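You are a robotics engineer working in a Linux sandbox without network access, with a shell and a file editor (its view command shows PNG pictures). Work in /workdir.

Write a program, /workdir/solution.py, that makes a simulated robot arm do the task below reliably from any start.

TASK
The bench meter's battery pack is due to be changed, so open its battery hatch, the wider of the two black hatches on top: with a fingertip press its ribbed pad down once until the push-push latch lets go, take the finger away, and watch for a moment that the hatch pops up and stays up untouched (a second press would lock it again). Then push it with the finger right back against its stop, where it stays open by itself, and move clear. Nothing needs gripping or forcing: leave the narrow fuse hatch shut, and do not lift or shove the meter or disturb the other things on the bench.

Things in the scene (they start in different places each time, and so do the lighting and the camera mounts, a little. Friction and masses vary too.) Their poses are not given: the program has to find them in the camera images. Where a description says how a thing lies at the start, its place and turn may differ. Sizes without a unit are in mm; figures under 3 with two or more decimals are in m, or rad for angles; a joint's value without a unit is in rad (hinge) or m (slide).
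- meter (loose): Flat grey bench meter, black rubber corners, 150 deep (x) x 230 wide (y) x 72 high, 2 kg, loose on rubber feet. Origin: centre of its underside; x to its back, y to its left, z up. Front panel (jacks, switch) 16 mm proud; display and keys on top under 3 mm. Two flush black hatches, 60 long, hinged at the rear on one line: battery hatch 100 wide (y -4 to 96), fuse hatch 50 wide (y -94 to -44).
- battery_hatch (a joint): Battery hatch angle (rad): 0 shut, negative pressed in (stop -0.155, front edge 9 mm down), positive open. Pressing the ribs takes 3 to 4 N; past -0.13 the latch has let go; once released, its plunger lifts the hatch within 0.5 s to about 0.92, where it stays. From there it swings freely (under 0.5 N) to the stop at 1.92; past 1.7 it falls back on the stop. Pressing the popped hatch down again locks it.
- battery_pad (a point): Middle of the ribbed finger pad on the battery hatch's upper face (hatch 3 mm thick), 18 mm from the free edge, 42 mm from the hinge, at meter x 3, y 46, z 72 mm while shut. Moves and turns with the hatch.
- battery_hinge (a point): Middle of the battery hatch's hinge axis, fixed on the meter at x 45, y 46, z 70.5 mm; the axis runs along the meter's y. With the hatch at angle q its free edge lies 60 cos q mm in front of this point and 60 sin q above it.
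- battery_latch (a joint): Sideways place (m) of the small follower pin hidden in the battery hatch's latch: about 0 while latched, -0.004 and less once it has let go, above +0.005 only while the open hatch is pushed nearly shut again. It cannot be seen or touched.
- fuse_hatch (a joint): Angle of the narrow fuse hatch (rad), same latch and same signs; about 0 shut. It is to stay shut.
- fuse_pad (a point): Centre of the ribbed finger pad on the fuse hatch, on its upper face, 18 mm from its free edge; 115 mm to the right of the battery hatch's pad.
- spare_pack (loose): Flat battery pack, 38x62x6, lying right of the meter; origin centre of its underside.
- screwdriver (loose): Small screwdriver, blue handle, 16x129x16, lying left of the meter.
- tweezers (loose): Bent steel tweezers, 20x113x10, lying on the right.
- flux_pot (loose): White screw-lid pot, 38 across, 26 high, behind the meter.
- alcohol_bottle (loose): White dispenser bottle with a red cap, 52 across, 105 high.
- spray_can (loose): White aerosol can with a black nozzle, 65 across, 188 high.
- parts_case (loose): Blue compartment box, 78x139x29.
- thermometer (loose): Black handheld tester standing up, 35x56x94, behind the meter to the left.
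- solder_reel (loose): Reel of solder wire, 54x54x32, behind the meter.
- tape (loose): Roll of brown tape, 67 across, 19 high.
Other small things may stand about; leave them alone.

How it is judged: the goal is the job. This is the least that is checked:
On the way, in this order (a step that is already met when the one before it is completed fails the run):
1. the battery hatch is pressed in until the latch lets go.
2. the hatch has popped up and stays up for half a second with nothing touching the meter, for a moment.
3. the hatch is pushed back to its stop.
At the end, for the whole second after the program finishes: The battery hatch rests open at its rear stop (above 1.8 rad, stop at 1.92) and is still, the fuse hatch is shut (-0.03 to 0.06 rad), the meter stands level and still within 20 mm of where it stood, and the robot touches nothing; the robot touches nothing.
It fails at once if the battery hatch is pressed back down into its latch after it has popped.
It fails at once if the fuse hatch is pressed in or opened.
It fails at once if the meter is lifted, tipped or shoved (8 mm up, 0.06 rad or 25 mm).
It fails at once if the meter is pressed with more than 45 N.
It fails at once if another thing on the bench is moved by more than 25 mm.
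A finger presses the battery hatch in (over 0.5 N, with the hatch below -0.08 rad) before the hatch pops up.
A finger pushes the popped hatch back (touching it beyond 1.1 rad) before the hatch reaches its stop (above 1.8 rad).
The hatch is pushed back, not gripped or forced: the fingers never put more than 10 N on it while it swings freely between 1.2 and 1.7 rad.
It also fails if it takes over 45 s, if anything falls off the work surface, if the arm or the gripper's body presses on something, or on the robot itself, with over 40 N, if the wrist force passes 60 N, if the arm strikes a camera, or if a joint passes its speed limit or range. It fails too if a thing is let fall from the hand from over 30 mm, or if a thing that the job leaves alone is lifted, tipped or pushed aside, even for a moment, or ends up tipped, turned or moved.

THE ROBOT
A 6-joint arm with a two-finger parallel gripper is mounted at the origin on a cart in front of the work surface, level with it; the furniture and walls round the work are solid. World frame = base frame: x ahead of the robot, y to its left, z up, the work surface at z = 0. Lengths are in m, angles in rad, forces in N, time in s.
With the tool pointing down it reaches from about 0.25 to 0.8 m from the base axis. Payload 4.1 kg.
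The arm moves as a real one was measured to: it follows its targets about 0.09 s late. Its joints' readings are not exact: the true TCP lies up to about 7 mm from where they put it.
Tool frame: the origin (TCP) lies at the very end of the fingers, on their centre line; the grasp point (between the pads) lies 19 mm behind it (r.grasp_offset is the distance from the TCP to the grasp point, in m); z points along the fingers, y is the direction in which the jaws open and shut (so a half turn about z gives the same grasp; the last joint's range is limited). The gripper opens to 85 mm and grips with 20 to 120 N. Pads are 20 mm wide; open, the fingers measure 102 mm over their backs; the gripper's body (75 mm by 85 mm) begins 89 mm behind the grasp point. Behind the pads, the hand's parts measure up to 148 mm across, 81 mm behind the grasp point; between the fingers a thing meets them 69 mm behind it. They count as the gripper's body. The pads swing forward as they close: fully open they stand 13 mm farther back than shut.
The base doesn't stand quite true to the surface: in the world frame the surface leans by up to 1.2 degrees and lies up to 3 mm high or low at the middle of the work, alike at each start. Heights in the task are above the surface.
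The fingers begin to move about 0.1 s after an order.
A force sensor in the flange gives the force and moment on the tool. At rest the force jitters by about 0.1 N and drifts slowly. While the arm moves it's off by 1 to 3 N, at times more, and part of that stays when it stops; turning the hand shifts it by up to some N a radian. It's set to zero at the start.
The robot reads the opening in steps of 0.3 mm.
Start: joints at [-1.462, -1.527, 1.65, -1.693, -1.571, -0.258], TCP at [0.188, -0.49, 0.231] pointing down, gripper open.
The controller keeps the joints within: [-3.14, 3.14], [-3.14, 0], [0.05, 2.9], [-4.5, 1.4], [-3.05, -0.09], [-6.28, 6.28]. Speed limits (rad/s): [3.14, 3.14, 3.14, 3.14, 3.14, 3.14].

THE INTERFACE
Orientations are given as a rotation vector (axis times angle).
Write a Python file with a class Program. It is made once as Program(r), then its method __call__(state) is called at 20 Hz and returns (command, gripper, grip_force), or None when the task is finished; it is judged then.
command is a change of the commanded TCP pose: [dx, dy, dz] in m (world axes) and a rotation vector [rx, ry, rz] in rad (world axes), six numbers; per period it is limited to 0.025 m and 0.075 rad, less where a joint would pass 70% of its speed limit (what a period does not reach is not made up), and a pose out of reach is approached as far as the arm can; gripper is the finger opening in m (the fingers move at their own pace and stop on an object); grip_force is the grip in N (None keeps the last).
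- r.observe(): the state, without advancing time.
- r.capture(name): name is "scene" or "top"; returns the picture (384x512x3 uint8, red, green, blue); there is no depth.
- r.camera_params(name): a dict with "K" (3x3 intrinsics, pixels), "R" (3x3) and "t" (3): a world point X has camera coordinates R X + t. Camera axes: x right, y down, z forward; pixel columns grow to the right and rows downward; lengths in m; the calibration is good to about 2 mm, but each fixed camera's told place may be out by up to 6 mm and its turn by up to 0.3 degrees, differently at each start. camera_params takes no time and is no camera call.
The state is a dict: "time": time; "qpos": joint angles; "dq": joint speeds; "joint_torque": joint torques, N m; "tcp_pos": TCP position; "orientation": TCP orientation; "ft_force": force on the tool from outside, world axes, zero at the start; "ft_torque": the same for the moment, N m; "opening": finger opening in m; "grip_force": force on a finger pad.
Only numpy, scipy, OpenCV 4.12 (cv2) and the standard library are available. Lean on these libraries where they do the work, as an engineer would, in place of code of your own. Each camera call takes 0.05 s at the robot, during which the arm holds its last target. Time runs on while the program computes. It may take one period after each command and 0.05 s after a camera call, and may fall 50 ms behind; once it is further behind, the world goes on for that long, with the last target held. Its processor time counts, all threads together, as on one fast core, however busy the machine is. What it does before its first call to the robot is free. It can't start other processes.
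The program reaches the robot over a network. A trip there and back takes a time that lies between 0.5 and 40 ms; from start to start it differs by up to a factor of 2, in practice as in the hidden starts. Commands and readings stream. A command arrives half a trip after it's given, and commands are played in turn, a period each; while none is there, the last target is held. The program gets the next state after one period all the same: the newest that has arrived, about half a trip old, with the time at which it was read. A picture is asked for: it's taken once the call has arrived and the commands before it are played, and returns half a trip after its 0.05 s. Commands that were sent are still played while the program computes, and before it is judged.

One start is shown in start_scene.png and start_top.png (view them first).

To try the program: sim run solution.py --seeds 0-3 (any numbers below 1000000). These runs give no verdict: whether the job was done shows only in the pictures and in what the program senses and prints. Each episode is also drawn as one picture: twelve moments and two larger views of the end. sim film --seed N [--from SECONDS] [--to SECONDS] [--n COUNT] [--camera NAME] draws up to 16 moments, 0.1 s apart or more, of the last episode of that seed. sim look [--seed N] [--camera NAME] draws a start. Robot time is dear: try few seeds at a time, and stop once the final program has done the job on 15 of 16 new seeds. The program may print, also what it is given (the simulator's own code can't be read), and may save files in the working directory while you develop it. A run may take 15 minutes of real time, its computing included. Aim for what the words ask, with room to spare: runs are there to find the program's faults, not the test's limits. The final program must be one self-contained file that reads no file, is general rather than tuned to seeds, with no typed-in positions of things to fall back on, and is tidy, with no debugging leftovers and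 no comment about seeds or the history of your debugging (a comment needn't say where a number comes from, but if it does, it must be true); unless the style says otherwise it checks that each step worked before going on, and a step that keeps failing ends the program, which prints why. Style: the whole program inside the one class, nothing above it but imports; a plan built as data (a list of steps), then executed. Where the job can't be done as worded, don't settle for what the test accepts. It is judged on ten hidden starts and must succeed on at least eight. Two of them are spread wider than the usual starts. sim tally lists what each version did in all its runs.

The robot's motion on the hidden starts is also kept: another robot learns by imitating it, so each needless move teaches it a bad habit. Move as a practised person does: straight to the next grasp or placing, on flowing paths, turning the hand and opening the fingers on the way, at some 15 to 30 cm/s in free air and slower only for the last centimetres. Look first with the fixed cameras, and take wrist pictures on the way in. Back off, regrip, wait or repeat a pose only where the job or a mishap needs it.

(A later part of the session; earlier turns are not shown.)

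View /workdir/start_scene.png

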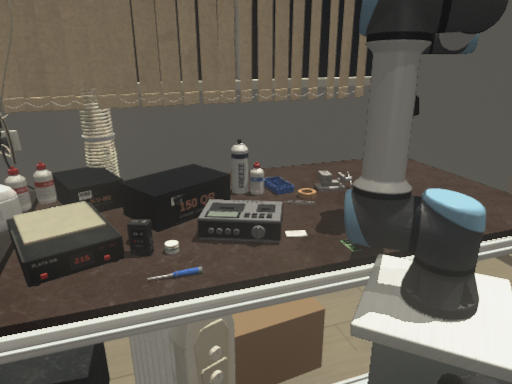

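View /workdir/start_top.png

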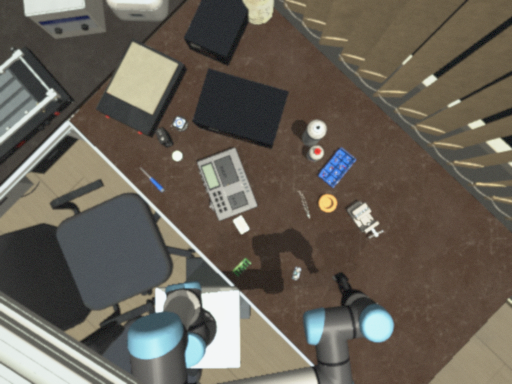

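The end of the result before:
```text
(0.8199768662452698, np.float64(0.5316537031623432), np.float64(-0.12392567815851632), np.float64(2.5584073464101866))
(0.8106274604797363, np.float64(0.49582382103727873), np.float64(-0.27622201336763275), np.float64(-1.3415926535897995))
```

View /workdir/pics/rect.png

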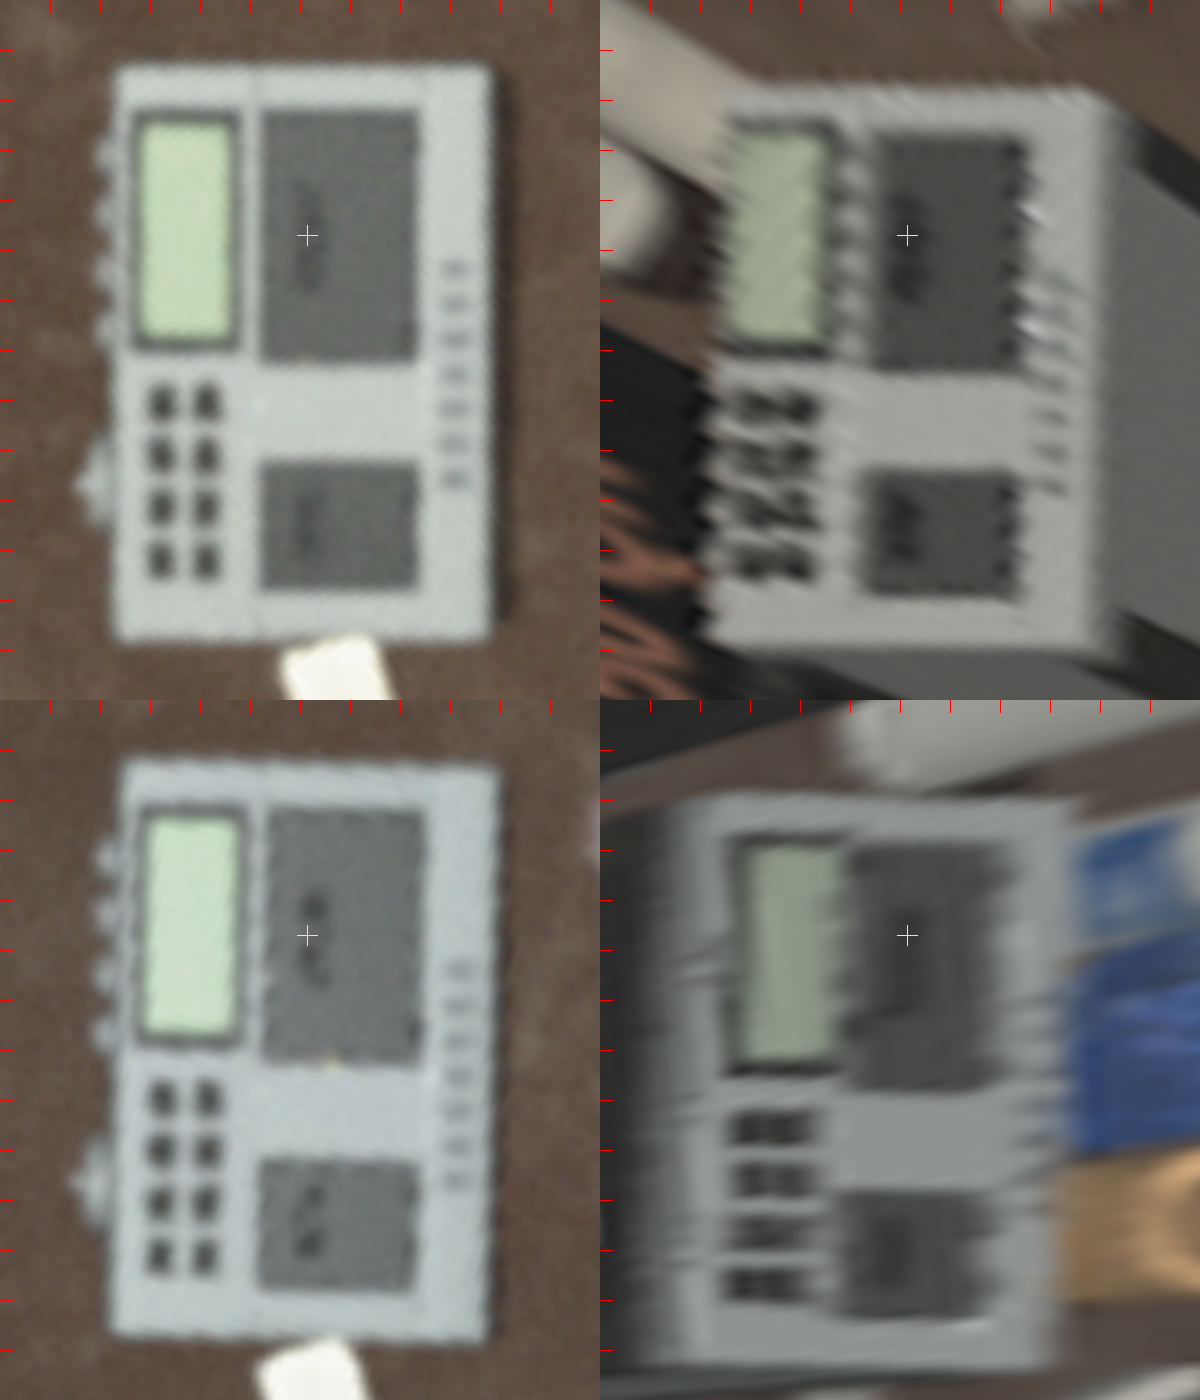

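```bash
cd /workdir; mkdir -p looks; for s in $(seq 1 24); do f=$(sim look --seed $s --camera top | sed 's/picture: //'); mv $f looks/top_$s.png; done; python3 -c "
import cv2,numpy as np
ims=[cv2.resize(cv2.imread(f'looks/top_{s}.png')[70:290,130:380],None,fx=1.25,fy=1.25) for s in range(1,25)]
cv2.imwrite('pics/m.png',np.vstack([np.hstack(ims[i*6:i*6+6]) for i in range(4)]))"
```

View /workdir/pics/m.png

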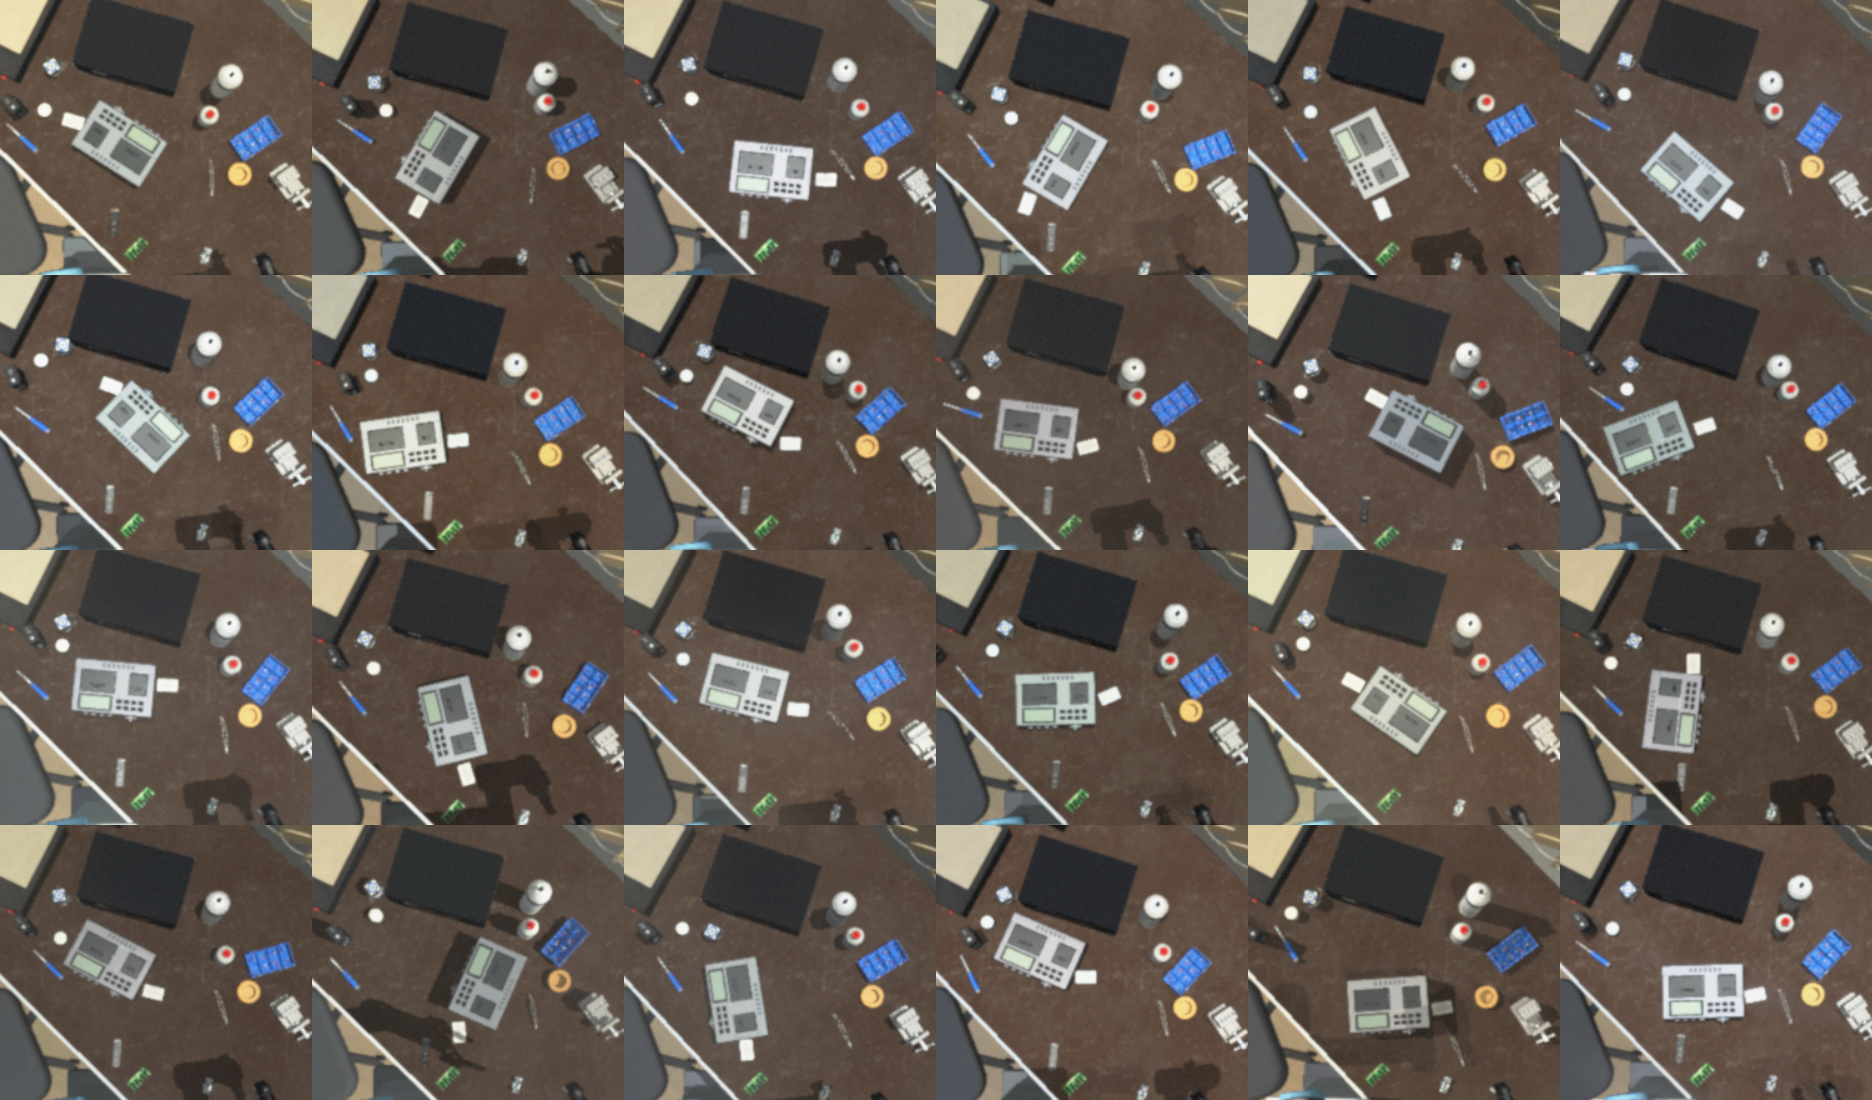

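```bash
cd /workdir; mkdir -p log; cat > exp1.py <<'E'
import cv2, pickle, os, time
import numpy as np
from scipy.spatial.transform import Rotation as Rot
from scipy.interpolate import make_interp_spline
class Program:
    TILT=0.3
    def __init__(s,r):
        cv2.setNumThreads(1)
        s.r=r; s.g=None; s.log=[]; s.pics={}; s.tag=''
    def H(s,p,x,y,yaw,z=0.072):
        c,n=np.cos(yaw),np.sin(yaw)
        A=p['R']@np.array([[c,-n,x],[n,c,y],[0,0,z]]); A[:,2]+=p['t']
        return p['K']@A
    def templ(s,res):
        X,Y=np.meshgrid(np.arange(-84,85),np.arange(-124,125))
        T=np.full(X.shape,.3,np.float32)
        def b(x0,x1,y0,y1,v): T[(X>=x0)&(X<=x1)&(Y>=y0)&(Y<=y1)]=v
        b(-75,75,-115,115,.75);b(-15,45,-4,96,.4);b(-15,45,-94,-44,.4);b(-69,-25,0,97,.35);b(-64,-30,6,92,.85)
        for x in(-56,-38):
            for y in(-20,-41,-62,-83): b(x-5,x+5,y-7,y+7,.3)
        return cv2.GaussianBlur(T,(0,0),3)[::res,::res].copy()
    def find(s,im,p):
        g=im.mean(2).astype(np.float32); T=s.templ(4); best=(-1,)
        for yaw in np.arange(-np.pi,np.pi,.1):
            S=np.array([[.004,0,-.4],[0,.004,-.4],[0,0,1]])
            w=cv2.warpPerspective(g,s.H(p,.5,-.2,yaw)@S,(200,200),flags=cv2.WARP_INVERSE_MAP|1)
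            _,m,_,l=cv2.minMaxLoc(cv2.matchTemplate(w,T,cv2.TM_CCOEFF_NORMED))
            if m>best[0]:
                a,b=l[0]*.004-.4+.084,l[1]*.004-.4+.124
                best=(m,.5+a*np.cos(yaw)-b*np.sin(yaw),-.2+a*np.sin(yaw)+b*np.cos(yaw),yaw)
        _,x,y,yaw=best
        S=np.array([[.002,0,-.124],[0,.002,-.164],[0,0,1]])
        w=cv2.warpPerspective(g,s.H(p,x,y,yaw)@S,(125,165),flags=cv2.WARP_INVERSE_MAP|1)
        cc,W=cv2.findTransformECC(s.templ(2),w,np.float32([[1,0,20],[0,1,20]]),cv2.MOTION_EUCLIDEAN,(3,40,1e-5),None,1)
        a,b=(W@[42,62,1])*.002-[.124,.164]
        print('fit',best[0],cc)
        return x+a*np.cos(yaw)-b*np.sin(yaw),y+a*np.sin(yaw)+b*np.cos(yaw),yaw+np.arctan2(W[1,0],W[0,0])
    def snap(s,n):
        s.pics[n]={c:s.r.capture(c) for c in('scene','top')}; s.pics[n]['st']=s.r.observe()
    def to(s,p,R=None):
        R=s.R if R is None else R
        c=np.r_[p-s.p,(R*s.R.inv()).as_rotvec()]; s.p=p; s.R=R
        return c,0.,20
    def curve(s,pts,T,R=None):
        P=np.array([s.p]+pts); R0=s.R; rv=((R0 if R is None else R)*R0.inv()).as_rotvec()
        from scipy.interpolate import BPoly
        B=BPoly(P[:,None,:],[0,1]); n=int(T/.05)
        for i in range(1,n+1):
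            u=i/n;u=u*u*(3-2*u)
            yield s.to(B(u),Rot.from_rotvec(rv*u)*R0)
    def wait(s,T):
        for i in range(int(T/.05)): yield s.to(s.p)
    def run(s):
        s.p=s.st['tcp_pos'].copy(); s.R=Rot.from_rotvec(s.st['orientation'])
        s.snap('start'); s.cam={c:s.r.camera_params(c) for c in('scene','top')}
        t=time.process_time()
        x,y,yaw=s.pose=s.find(s.pics['start']['top'],s.cam['top']); print(s.pose,time.process_time()-t)
        M=Rot.from_euler('z',yaw)
        Rs=[M*Rot.from_euler('y',-s.TILT)*Rot.from_euler('x',np.pi)*Rot.from_euler('z',a) for a in(0,np.pi)]
        R=min(Rs,key=lambda R:(R*s.R.inv()).magnitude())
        z0=[0.]
        W=lambda a,h:np.array([x,y,z0[0]])+M.apply([a,.046,h])
        off=.01*np.cos(s.TILT); dz=.01*np.sin(s.TILT)
        s.tag='go'
        yield from s.curve([W(.002+off,.22),W(.002+off,.072+dz+.02)],2.4,R)
        yield from s.wait(.3); s.snap('hover'); yield from s.wait(.1)
        s.tag='press';f0=s.st['ft_force'].copy()
        while s.st['ft_force'][2]-f0[2]<8 and s.p[2]>.045: yield s.to(s.p-[0,0,.0005])
        s.tag='hold'
        yield from s.wait(.3); s.snap('pressed')
        z0[0]=s.st['tcp_pos'][2]-dz-(.072-.0065); print('z0',z0)
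        s.tag='back'
        yield from s.curve([W(.002,.105),W(-.035,.105)],.8)
        yield from s.wait(.8); s.snap('popped'); yield from s.wait(.1)
        s.tag='push';f0=s.st['ft_force'].copy()
        yield from s.curve([W(.0,.1),W(.02,.115),W(.035,.113)],1.)
        d=M.apply([1,0,0]); s.tag='stop'
        for i in range(40):
            if -(s.st['ft_force']-f0)@d>4: break
            yield s.to(s.p+d*.001)
        s.tag='hold2'
        yield from s.wait(.3); s.snap('stop');s.tag='away'
        yield from s.curve([W(.0,.14),W(-.02,.2)],1.)
        yield from s.wait(.3); s.snap('end')
        pickle.dump(dict(log=s.log,pics=s.pics,cam=s.cam,pose=s.pose,z0=z0[0]),open('log/e_%d_%d.pkl'%(x*1000,-y*1000),'wb'))
    def __call__(s,st):
        s.st=st
        if s.g is None: s.g=s.run()
        c=next(s.g,None); s.log.append((s.tag,st,s.p.copy()))
        return c
E
time sim run exp1.py --seeds 0-1; ls log; python3 -c "import matplotlib"
```

```text
seed 0: ran (12.64 s, 0.06 s of it while the program computed)
  peaks (forces smoothed over 0.04 s; joint_speed as a share of its limit): {'wrist_N': 16.0, 'joint_speed': 0.26}
  printed:
    fit 0.8930601477622986 0.9296988461150149
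    (np.float64(0.49623755604124575), np.float64(-0.27711665708859545), np.float64(-1.3618366894596283)) 0.12075385599999999
    z0 [np.float64(0.004233819494914526)]
seed 1: ran (12.22 s, 0.09 s of it while the program computed)
  peaks (forces smoothed over 0.04 s; joint_speed as a share of its limit): {'wrist_N': 17.2, 'joint_speed': 0.25}
  printed:
    fit 0.9019743204116821 0.9199092952947431
    (np.float64(0.532211450746293), np.float64(-0.12330938451299002), np.float64(2.559082854056731)) 0.16428717800000003
    z0 [np.float64(0.004905310749767869)]
seed 0 drawn, picture: /workdir/pics/film_4_0.png
seed 1 drawn, picture: /workdir/pics/film_4_1.png
2 run
e_496_277.pkl
e_532_123.pkl

real	0m46.037s
user	0m0.049s
sys	0m0.012s
Traceback (most recent call last):
  File "<string>", line 1, in <module>
    import matplotlib
ModuleNotFoundError: No module named 'matplotlib'
```

View /workdir/pics/film_4_0.png

```bash
cd /workdir; cat > show.py <<'E'
import pickle,sys,cv2,numpy as np
rows=[]
for f in sys.argv[1:]:
    d=pickle.load(open(f,'rb')); x,y,yaw=d['pose'][:3]
    c,s=np.cos(yaw),np.sin(yaw); P=np.array([x+.02*c-.046*s,y+.02*s+.046*c,.09])
    for cam in('scene','top'):
        p=d['cam'][cam]; pr=lambda P:(lambda u:u[:2]/u[2])(p['K']@(p['R']@P+p['t']))
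        u,v=pr(P).astype(int); row=[]
        for n in('hover','popped','stop','end'):
            im=cv2.resize(d['pics'][n][cam][v-40:v+30,u-40:u+40,::-1],None,fx=6,fy=6,interpolation=cv2.INTER_CUBIC)
            im=(255*(im/255.)**.7).astype(np.uint8)
            q=(pr(d['pics'][n]['st']['tcp_pos'])-[u-40,v-40]+.5)*6
            cv2.circle(im,tuple(q.astype(int)),2,(0,0,255),-1); row.append(im)
        rows.append(np.hstack(row))
cv2.imwrite('pics/s.png',np.vstack(rows))
E
python3 show.py log/e_*; python3 - <<'E'
import pickle,numpy as np,glob
np.set_printoptions(precision=1,suppress=True)
for f in sorted(glob.glob('log/e_*')):
    d=pickle.load(open(f,'rb')); x,y,yaw=d['pose']; c,s=np.cos(yaw),np.sin(yaw); M=np.array([[c,s,0],[-s,c,0],[0,0,1]])
    print(f)
    for i,(t,st,p) in enumerate(d['log']):
        if t!='go' or i%6==0: print(t,'%.2f'%st['time'],M@(st['tcp_pos']-[x,y,0])*1e3,(M@(p-[x,y,0])*1e3)[::2],M@st['ft_force'])
    break
E
```

View /workdir/pics/s.png

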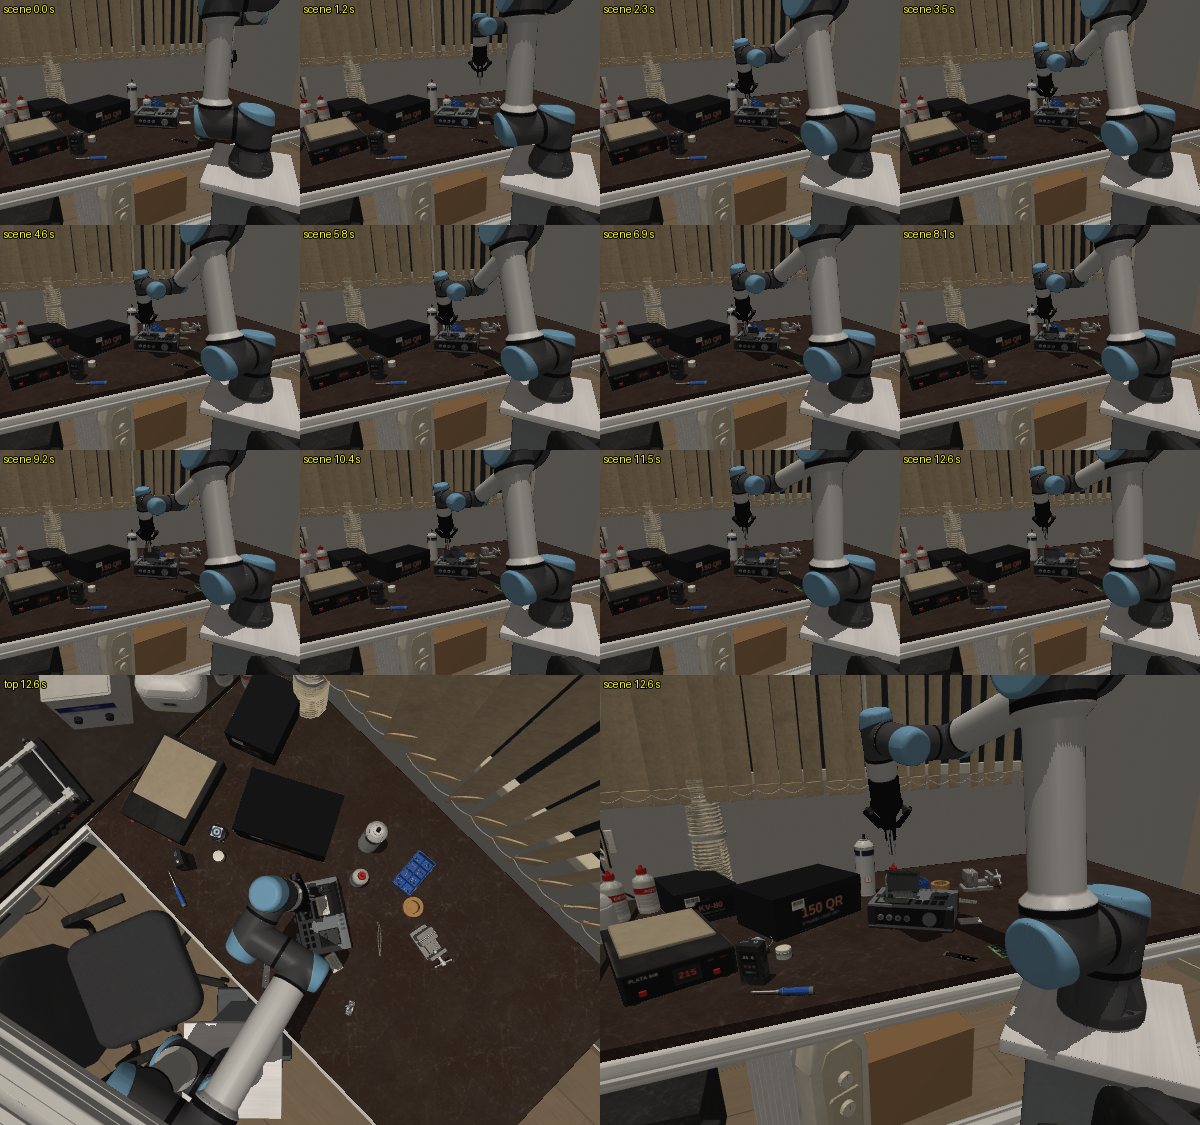

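```text
log/e_496_277.pkl
go 0.00 [ 144.4 -345.4  231.2] [144.1 231.1] [0. 0. 0.]
go 0.48 [ 139.  -329.1  230.5] [129.  229.4] [ 0.6 -1.1 -0.4]
go 0.78 [ 115.6 -259.7  227. ] [ 99.3 223. ] [-0.2 -1.6 -0.1]
go 1.08 [  83.2 -164.   216.9] [ 66.3 208.6] [-0.5 -0.1 -0.4]
go 1.38 [ 52.  -72.3 197.9] [ 38.7 184.8] [-0.6  1.2 -1.2]
go 1.68 [ 29.   -5.  170.1] [ 21.2 153.9] [ 0.6  0.6 -1.7]
go 1.98 [ 16.4  31.8 138. ] [ 13.4 122.6] [ 1.2  1.3 -2.2]
go 2.28 [ 12.   44.4 109.8] [ 11.6 100. ] [ 0.6  1.7 -2.3]
go 2.58 [11.5 46.  95.5] [11.6 95. ] [ 1.3  1.7 -2.6]
press 3.01 [11.6 46.  95. ] [11.6 94.5] [ 1.4  1.6 -2.3]
press 3.06 [11.6 46.  95. ] [11.6 94. ] [ 1.5  1.5 -2.5]
press 3.11 [11.6 46.  94.8] [11.6 93.5] [ 1.2  1.8 -2.3]
press 3.16 [11.6 46.  94.5] [11.6 93. ] [ 1.6  1.4 -2.8]
press 3.21 [11.6 46.  94. ] [11.6 92.5] [ 1.6  1.3 -2.6]
press 3.26 [11.6 46.  93.5] [11.6 92. ] [ 1.3  1.6 -2.2]
press 3.31 [11.6 46.  93. ] [11.6 91.5] [ 1.5  1.4 -2.6]
press 3.36 [11.6 46.  92.5] [11.6 91. ] [ 1.6  1.  -2.4]
press 3.41 [11.6 46.  92. ] [11.6 90.5] [ 1.5  0.9 -2.4]
press 3.46 [11.6 46.  91.5] [11.6 90. ] [ 1.1  1.1 -2.1]
press 3.51 [11.6 46.  91. ] [11.6 89.5] [ 1.   1.3 -2.5]
press 3.56 [11.6 46.  90.5] [11.6 89. ] [ 1.3  1.1 -2.4]
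press 3.61 [11.6 46.  90. ] [11.6 88.5] [ 1.1  1.  -2.8]
press 3.66 [11.6 46.  89.5] [11.6 88. ] [ 1.5  1.2 -2.7]
press 3.71 [11.6 46.  89. ] [11.6 87.5] [ 1.4  1.2 -2.7]
press 3.76 [11.6 46.  88.5] [11.6 87. ] [ 1.3  1.3 -2.6]
press 3.81 [11.6 46.  88. ] [11.6 86.5] [ 1.5  1.2 -2.8]
press 3.86 [11.6 46.  87.5] [11.6 86. ] [ 1.6  1.2 -2.2]
press 3.91 [11.6 46.  87. ] [11.6 85.5] [ 1.3  1.5 -2.6]
press 3.96 [11.6 46.  86.5] [11.6 85. ] [ 1.3  1.2 -2.3]
press 4.01 [11.6 46.  86. ] [11.6 84.5] [ 0.9  1.4 -2.4]
press 4.06 [11.6 46.  85.5] [11.6 84. ] [ 1.   1.3 -2.2]
press 4.11 [11.6 46.  85. ] [11.6 83.5] [ 1.1  1.4 -2.3]
press 4.16 [11.6 46.  84.5] [11.6 83. ] [ 1.6  1.4 -2.3]
press 4.21 [11.6 46.  84. ] [11.6 82.5] [ 1.2  1.5 -2.4]
press 4.26 [11.6 46.  83.5] [11.6 82. ] [ 1.7  1.8 -2.4]
press 4.31 [11.6 46.  83. ] [11.6 81.5] [ 1.4  1.7 -2.9]
press 4.36 [11.6 46.  82.5] [11.6 81. ] [ 1.3  1.3 -2.9]
press 4.41 [11.6 46.  82. ] [11.6 80.5] [ 1.1  1.3 -2.7]
press 4.46 [11.6 46.  81.5] [11.6 80. ] [ 1.4  1.5 -2.5]
press 4.51 [11.6 46.  81. ] [11.6 79.5] [ 1.6  1.4 -2.4]
press 4.56 [11.6 46.  80.5] [11.6 79. ] [ 1.   1.6 -1.7]
press 4.61 [11.6 46.  80.1] [11.6 78.5] [ 0.6  0.9 -0.6]
press 4.66 [11.6 46.1 79.6] [11.6 78. ] [0.5 0.7 0.1]
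press 4.71 [11.6 46.1 79.2] [11.6 77.5] [0.1 0.6 0.8]
press 4.76 [11.6 46.1 78.7] [11.6 77. ] [0.2 0.7 0.3]
press 4.81 [11.6 46.1 78.2] [11.6 76.5] [0.2 0.4 0.5]
press 4.86 [11.6 46.1 77.7] [11.6 76. ] [0.3 0.6 0.3]
press 4.91 [11.6 46.1 77.2] [11.6 75.5] [0.2 1.  0.4]
press 4.96 [11.6 46.1 76.7] [11.6 75. ] [0.1 0.7 0.4]
press 5.01 [11.6 46.1 76.2] [11.6 74.5] [0.4 0.7 0.4]
press 5.06 [11.7 46.1 75.8] [11.6 74. ] [0.8 1.1 0.4]
press 5.11 [11.7 46.1 75.3] [11.6 73.5] [1.  0.7 0.5]
press 5.16 [11.7 46.1 74.8] [11.6 73. ] [1.2 0.5 0.4]
press 5.21 [11.7 46.1 74.3] [11.6 72.5] [1.4 0.8 0.8]
press 5.26 [11.8 46.1 73.8] [11.6 72. ] [1.7 1.  1.1]
press 5.31 [11.8 46.1 73.4] [11.6 71.5] [1.7 1.3 0.6]
hold 5.36 [11.9 46.2 73. ] [11.6 71.5] [-0.3  0.2  5.7]
hold 5.41 [11.9 46.3 72.8] [11.6 71.5] [-2.8 -1.4 10.2]
hold 5.46 [12.  46.3 72.7] [11.6 71.5] [-3.5 -2.5 12.4]
hold 5.51 [12.  46.3 72.7] [11.6 71.5] [-3.8 -2.6 12.6]
hold 5.56 [12.  46.3 72.7] [11.6 71.5] [-3.7 -2.5 12.4]
back 5.61 [12.  46.3 72.7] [11.3 72.3] [-3.8 -2.5 12.4]
back 5.79 [12.  46.3 72.7] [10.7 74.6] [-3.4 -2.4 12.2]
back 5.84 [11.9 46.3 72.9] [ 9.6 78.1] [-0.8 -1.   7.3]
back 5.89 [11.5 46.1 73.6] [ 7.9 82.3] [ 4.1  1.5 -0.5]
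back 5.94 [10.8 46.  75.5] [ 5.6 86.9] [ 3.6  1.9 -1.7]
back 5.99 [ 9.6 46.  78.6] [ 2.8 91.6] [ 2.6  1.9 -2.1]
back 6.04 [ 7.9 45.9 82.6] [-0.8 95.9] [ 3.3  1.5 -2.1]
back 6.09 [ 5.7 46.  87. ] [-4.9 99.8] [ 2.9  1.7 -2.8]
back 6.14 [ 2.8 46.  91.5] [ -9.4 103. ] [ 2.8  1.2 -2.1]
back 6.19 [-0.7 46.  95.7] [-14.3 105.5] [ 3.6  1.2 -2.3]
back 6.24 [-4.8 46.  99.5] [-19.3 107.2] [ 1.8  0.8 -2.7]
back 6.29 [ -9.3  46.1 102.6] [-24.1 108.3] [ 2.3  0.9 -2.3]
back 6.34 [-14.2  46.  105.1] [-28.4 108.9] [ 1.8  1.3 -2.7]
back 6.39 [-19.   46.1 106.9] [-31.9 109.2] [ 2.1  1.3 -2.8]
back 6.44 [-23.7  46.1 108.1] [-34.2 109.2] [ 1.3  1.2 -3.1]
back 6.49 [-27.9  46.1 108.8] [-35.  109.2] [ 1.3  1.  -3.1]
back 6.54 [-31.2  46.1 109.1] [-35.  109.2] [ 1.3  1.  -2.8]
back 6.59 [-33.4  46.1 109.3] [-35.  109.2] [ 1.1  1.3 -3. ]
back 6.64 [-34.5  46.1 109.3] [-35.  109.2] [ 1.4  1.4 -2.6]
back 6.69 [-34.9  46.1 109.3] [-35.  109.2] [ 1.4  1.5 -2.8]
back 6.74 [-35.   46.  109.3] [-35.  109.2] [ 1.4  1.4 -2.9]
back 6.79 [-35.   46.  109.3] [-35.  109.2] [ 1.5  1.5 -2.9]
back 6.84 [-35.   46.  109.3] [-35.  109.2] [ 1.4  1.3 -3. ]
back 6.89 [-35.   46.  109.2] [-35.  109.2] [ 1.7  1.4 -2.7]
back 6.94 [-35.   46.  109.2] [-35.  109.2] [ 1.4  1.4 -3. ]
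back 6.99 [-35.   46.  109.2] [-35.  109.2] [ 1.4  1.6 -2.8]
back 7.04 [-35.   46.  109.2] [-35.  109.2] [ 1.3  1.4 -2.8]
back 7.09 [-35.   46.  109.2] [-35.  109.2] [ 1.3  1.2 -3. ]
back 7.14 [-35.   46.  109.2] [-35.  109.2] [ 1.5  1.4 -2.8]
back 7.19 [-35.   46.  109.2] [-35.  109.2] [ 1.5  1.5 -2.8]
back 7.24 [-35.   46.  109.2] [-35.  109.2] [ 1.4  1.5 -2.9]
back 7.29 [-35.   46.  109.2] [-35.  109.2] [ 1.2  1.3 -3. ]
back 7.34 [-35.   46.  109.2] [-35.  109.2] [ 1.5  1.4 -3. ]
back 7.53 [-35.   46.  109.2] [-35.  109.2] [ 1.5  1.4 -3. ]
push 7.58 [-35.   46.  109.2] [-34.2 109.1] [ 1.4  1.4 -2.9]
push 7.62 [-35.   46.  109.2] [-32.1 108.9] [ 1.3  1.3 -3.2]
push 7.67 [-34.7  46.  109.2] [-28.8 108.5] [ 0.9  1.3 -2.9]
push 7.72 [-33.7  46.  109.1] [-24.6 108.3] [ 0.6  1.2 -3.2]
push 7.78 [-31.6  46.1 108.9] [-19.7 108.2] [ 0.2  1.5 -2.8]
push 7.83 [-28.5  46.1 108.6] [-14.3 108.4] [ 0.4  1.4 -3. ]
push 7.88 [-24.4  46.1 108.3] [ -8.8 108.9] [ 0.1  1.6 -2.7]
push 7.92 [-19.7  46.1 108.3] [ -3.2 109.8] [ 0.2  1.3 -2.8]
push 7.97 [-14.4  46.  108.5] [  2.3 110.9] [ 0.9  1.  -3. ]
push 8.03 [ -9.  46. 109.] [  7.5 112.1] [ 0.7  1.4 -3.4]
push 8.07 [ -3.5  46.  109.8] [ 12.4 113.4] [ 0.3  1.7 -3.2]
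push 8.12 [  1.9  46.  110.9] [ 16.9 114.6] [ 0.7  1.  -2.7]
push 8.18 [  7.1  46.  112.1] [ 20.9 115.7] [ 0.1  1.1 -2.6]
push 8.22 [ 12.   46.  113.4] [ 24.5 116.5] [ 0.5  1.  -2.2]
push 8.28 [ 16.5  46.  114.5] [ 27.6 117.1] [ 0.7  1.6 -2.6]
push 8.32 [ 20.5  46.  115.6] [ 30.1 117.3] [ 1.9  1.2 -2.2]
push 8.38 [ 24.1  46.  116.4] [ 32.2 117.4] [ 1.2  1.1 -3. ]
push 8.43 [ 27.2  46.  116.9] [ 33.7 117.4] [ 1.1  1.3 -2.5]
push 8.47 [ 29.8  46.  117.3] [ 34.7 117.3] [ 1.2  1.4 -2.5]
push 8.53 [ 31.9  46.  117.4] [ 35.  117.2] [ 0.8  1.2 -2.9]
stop 8.57 [ 33.4  46.  117.4] [ 36.  117.2] [ 1.2  1.3 -3. ]
stop 8.62 [ 34.4  46.  117.3] [ 37.  117.2] [ 1.4  1.2 -3.1]
stop 8.68 [ 35.1  46.  117.2] [ 38.  117.2] [ 0.9  1.2 -3. ]
stop 8.72 [ 36.   46.  117.2] [ 39.  117.2] [ 0.8  1.6 -2.6]
stop 8.78 [ 37.   46.  117.2] [ 40.  117.2] [ 1.   2.  -2.9]
stop 8.82 [ 38.   46.  117.2] [ 41.  117.2] [ 0.6  1.3 -3.1]
stop 8.88 [ 39.   46.  117.2] [ 42.  117.2] [ 0.8  1.3 -3.2]
stop 8.93 [ 40.   46.  117.2] [ 43.  117.2] [ 0.9  1.2 -2.5]
stop 8.97 [ 41.   46.  117.2] [ 44.  117.2] [ 1.6  1.2 -2.6]
stop 9.03 [ 42.   46.  117.2] [ 45.  117.2] [ 1.2  1.  -2.7]
stop 9.07 [ 43.   46.  117.2] [ 46.  117.2] [ 1.2  1.  -2.7]
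stop 9.12 [ 44.   46.  117.2] [ 47.  117.2] [ 0.8  1.3 -2.5]
stop 9.18 [ 45.   46.  117.2] [ 48.  117.2] [ 0.9  1.4 -2.6]
stop 9.22 [ 46.   46.  117.2] [ 49.  117.2] [ 1.1  1.  -2.8]
stop 9.28 [ 47.   46.  117.2] [ 50.  117.2] [ 0.7  1.4 -2.2]
stop 9.32 [ 48.   46.  117.2] [ 51.  117.2] [ 0.7  1.6 -2.7]
stop 9.38 [ 49.   46.  117.2] [ 52.  117.2] [ 0.8  1.7 -2.8]
stop 9.43 [ 50.   46.  117.2] [ 53.  117.2] [ 0.9  1.2 -2.7]
stop 9.47 [ 51.   46.  117.2] [ 54.  117.2] [ 1.2  1.6 -2.8]
stop 9.53 [ 52.   46.  117.2] [ 55.  117.2] [ 0.9  1.6 -3. ]
hold2 9.57 [ 52.7  46.  117.1] [ 55.  117.2] [-6.1  0.5 -0.8]
hold2 9.62 [ 53.2  46.1 116.9] [ 55.  117.2] [-9.1 -0.2  1.8]
hold2 9.68 [ 53.8  46.1 117. ] [ 55.  117.2] [-8.3 -0.9  1.4]
hold2 9.72 [ 54.   46.1 117. ] [ 55.  117.2] [-8.8 -0.9  1.1]
hold2 9.78 [ 54.1  46.1 117. ] [ 55.  117.2] [-8.9 -1.1  1.4]
away 9.82 [ 54.1  46.1 117. ] [ 54.2 117.6] [-8.8 -1.   1.1]
away 10.00 [ 54.1  46.1 117. ] [ 51.9 118.8] [-8.6 -1.   1.3]
away 10.05 [ 53.8  46.1 117.1] [ 48.4 120.6] [-8.4 -0.6 -0.2]
away 10.10 [ 52.6  46.  117.4] [ 43.9 123.2] [-6.2  1.3 -5.1]
away 10.15 [ 51.   45.9 118.7] [ 38.7 126.5] [ 2.   1.8 -3.3]
away 10.20 [ 48.   45.9 120.7] [ 32.9 130.4] [ 2.1  1.  -3.8]
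away 10.25 [ 43.6  45.9 123.2] [ 26.8 135.1] [ 1.9  0.7 -3.2]
away 10.30 [ 38.5  45.9 126.5] [ 20.6 140.3] [ 2.3  1.5 -2.9]
away 10.35 [ 32.9  45.9 130.5] [ 14.6 146.2] [ 2.6  1.2 -3.7]
away 10.40 [ 26.9  46.  135.1] [  8.8 152.5] [ 1.3  1.3 -3.2]
away 10.45 [ 20.8  46.  140.3] [  3.3 159.2] [ 1.   1.3 -3.8]
away 10.50 [ 14.9  46.  146.1] [ -1.6 166.1] [ 1.8  1.4 -2.8]
away 10.55 [  9.1  46.  152.4] [ -6. 173.] [ 1.5  1.7 -2.9]
away 10.60 [  3.8  46.1 159. ] [ -9.7 179.9] [ 1.9  1.7 -3. ]
away 10.65 [ -1.1  46.1 165.9] [-12.9 186.3] [ 1.8  1.6 -2.7]
away 10.70 [ -5.5  46.1 172.8] [-15.5 192.1] [ 1.7  1.9 -2.3]
away 10.75 [ -9.3  46.1 179.5] [-17.4 197.1] [ 1.8  0.9 -2.6]
away 10.80 [-12.4  46.1 185.9] [-18.9 200.9] [ 1.8  0.8 -2.9]
away 10.85 [-15.   46.1 191.7] [-19.7 203.4] [ 1.4  1.  -3.2]
away 10.90 [-17.   46.1 196.6] [-20.  204.2] [ 1.5  1.8 -2.9]
away 10.95 [-18.4  46.2 200.4] [-20.  204.2] [ 1.5  1.8 -2.8]
away 11.00 [-19.3  46.2 202.8] [-20.  204.2] [ 1.3  1.7 -3.1]
away 11.05 [-19.7  46.1 204. ] [-20.  204.2] [ 1.4  1.6 -2.9]
away 11.10 [-19.9  46.1 204.3] [-20.  204.2] [ 1.8  1.2 -3.3]
away 11.15 [-20.   46.  204.3] [-20.  204.2] [ 1.6  1.1 -3.6]
```

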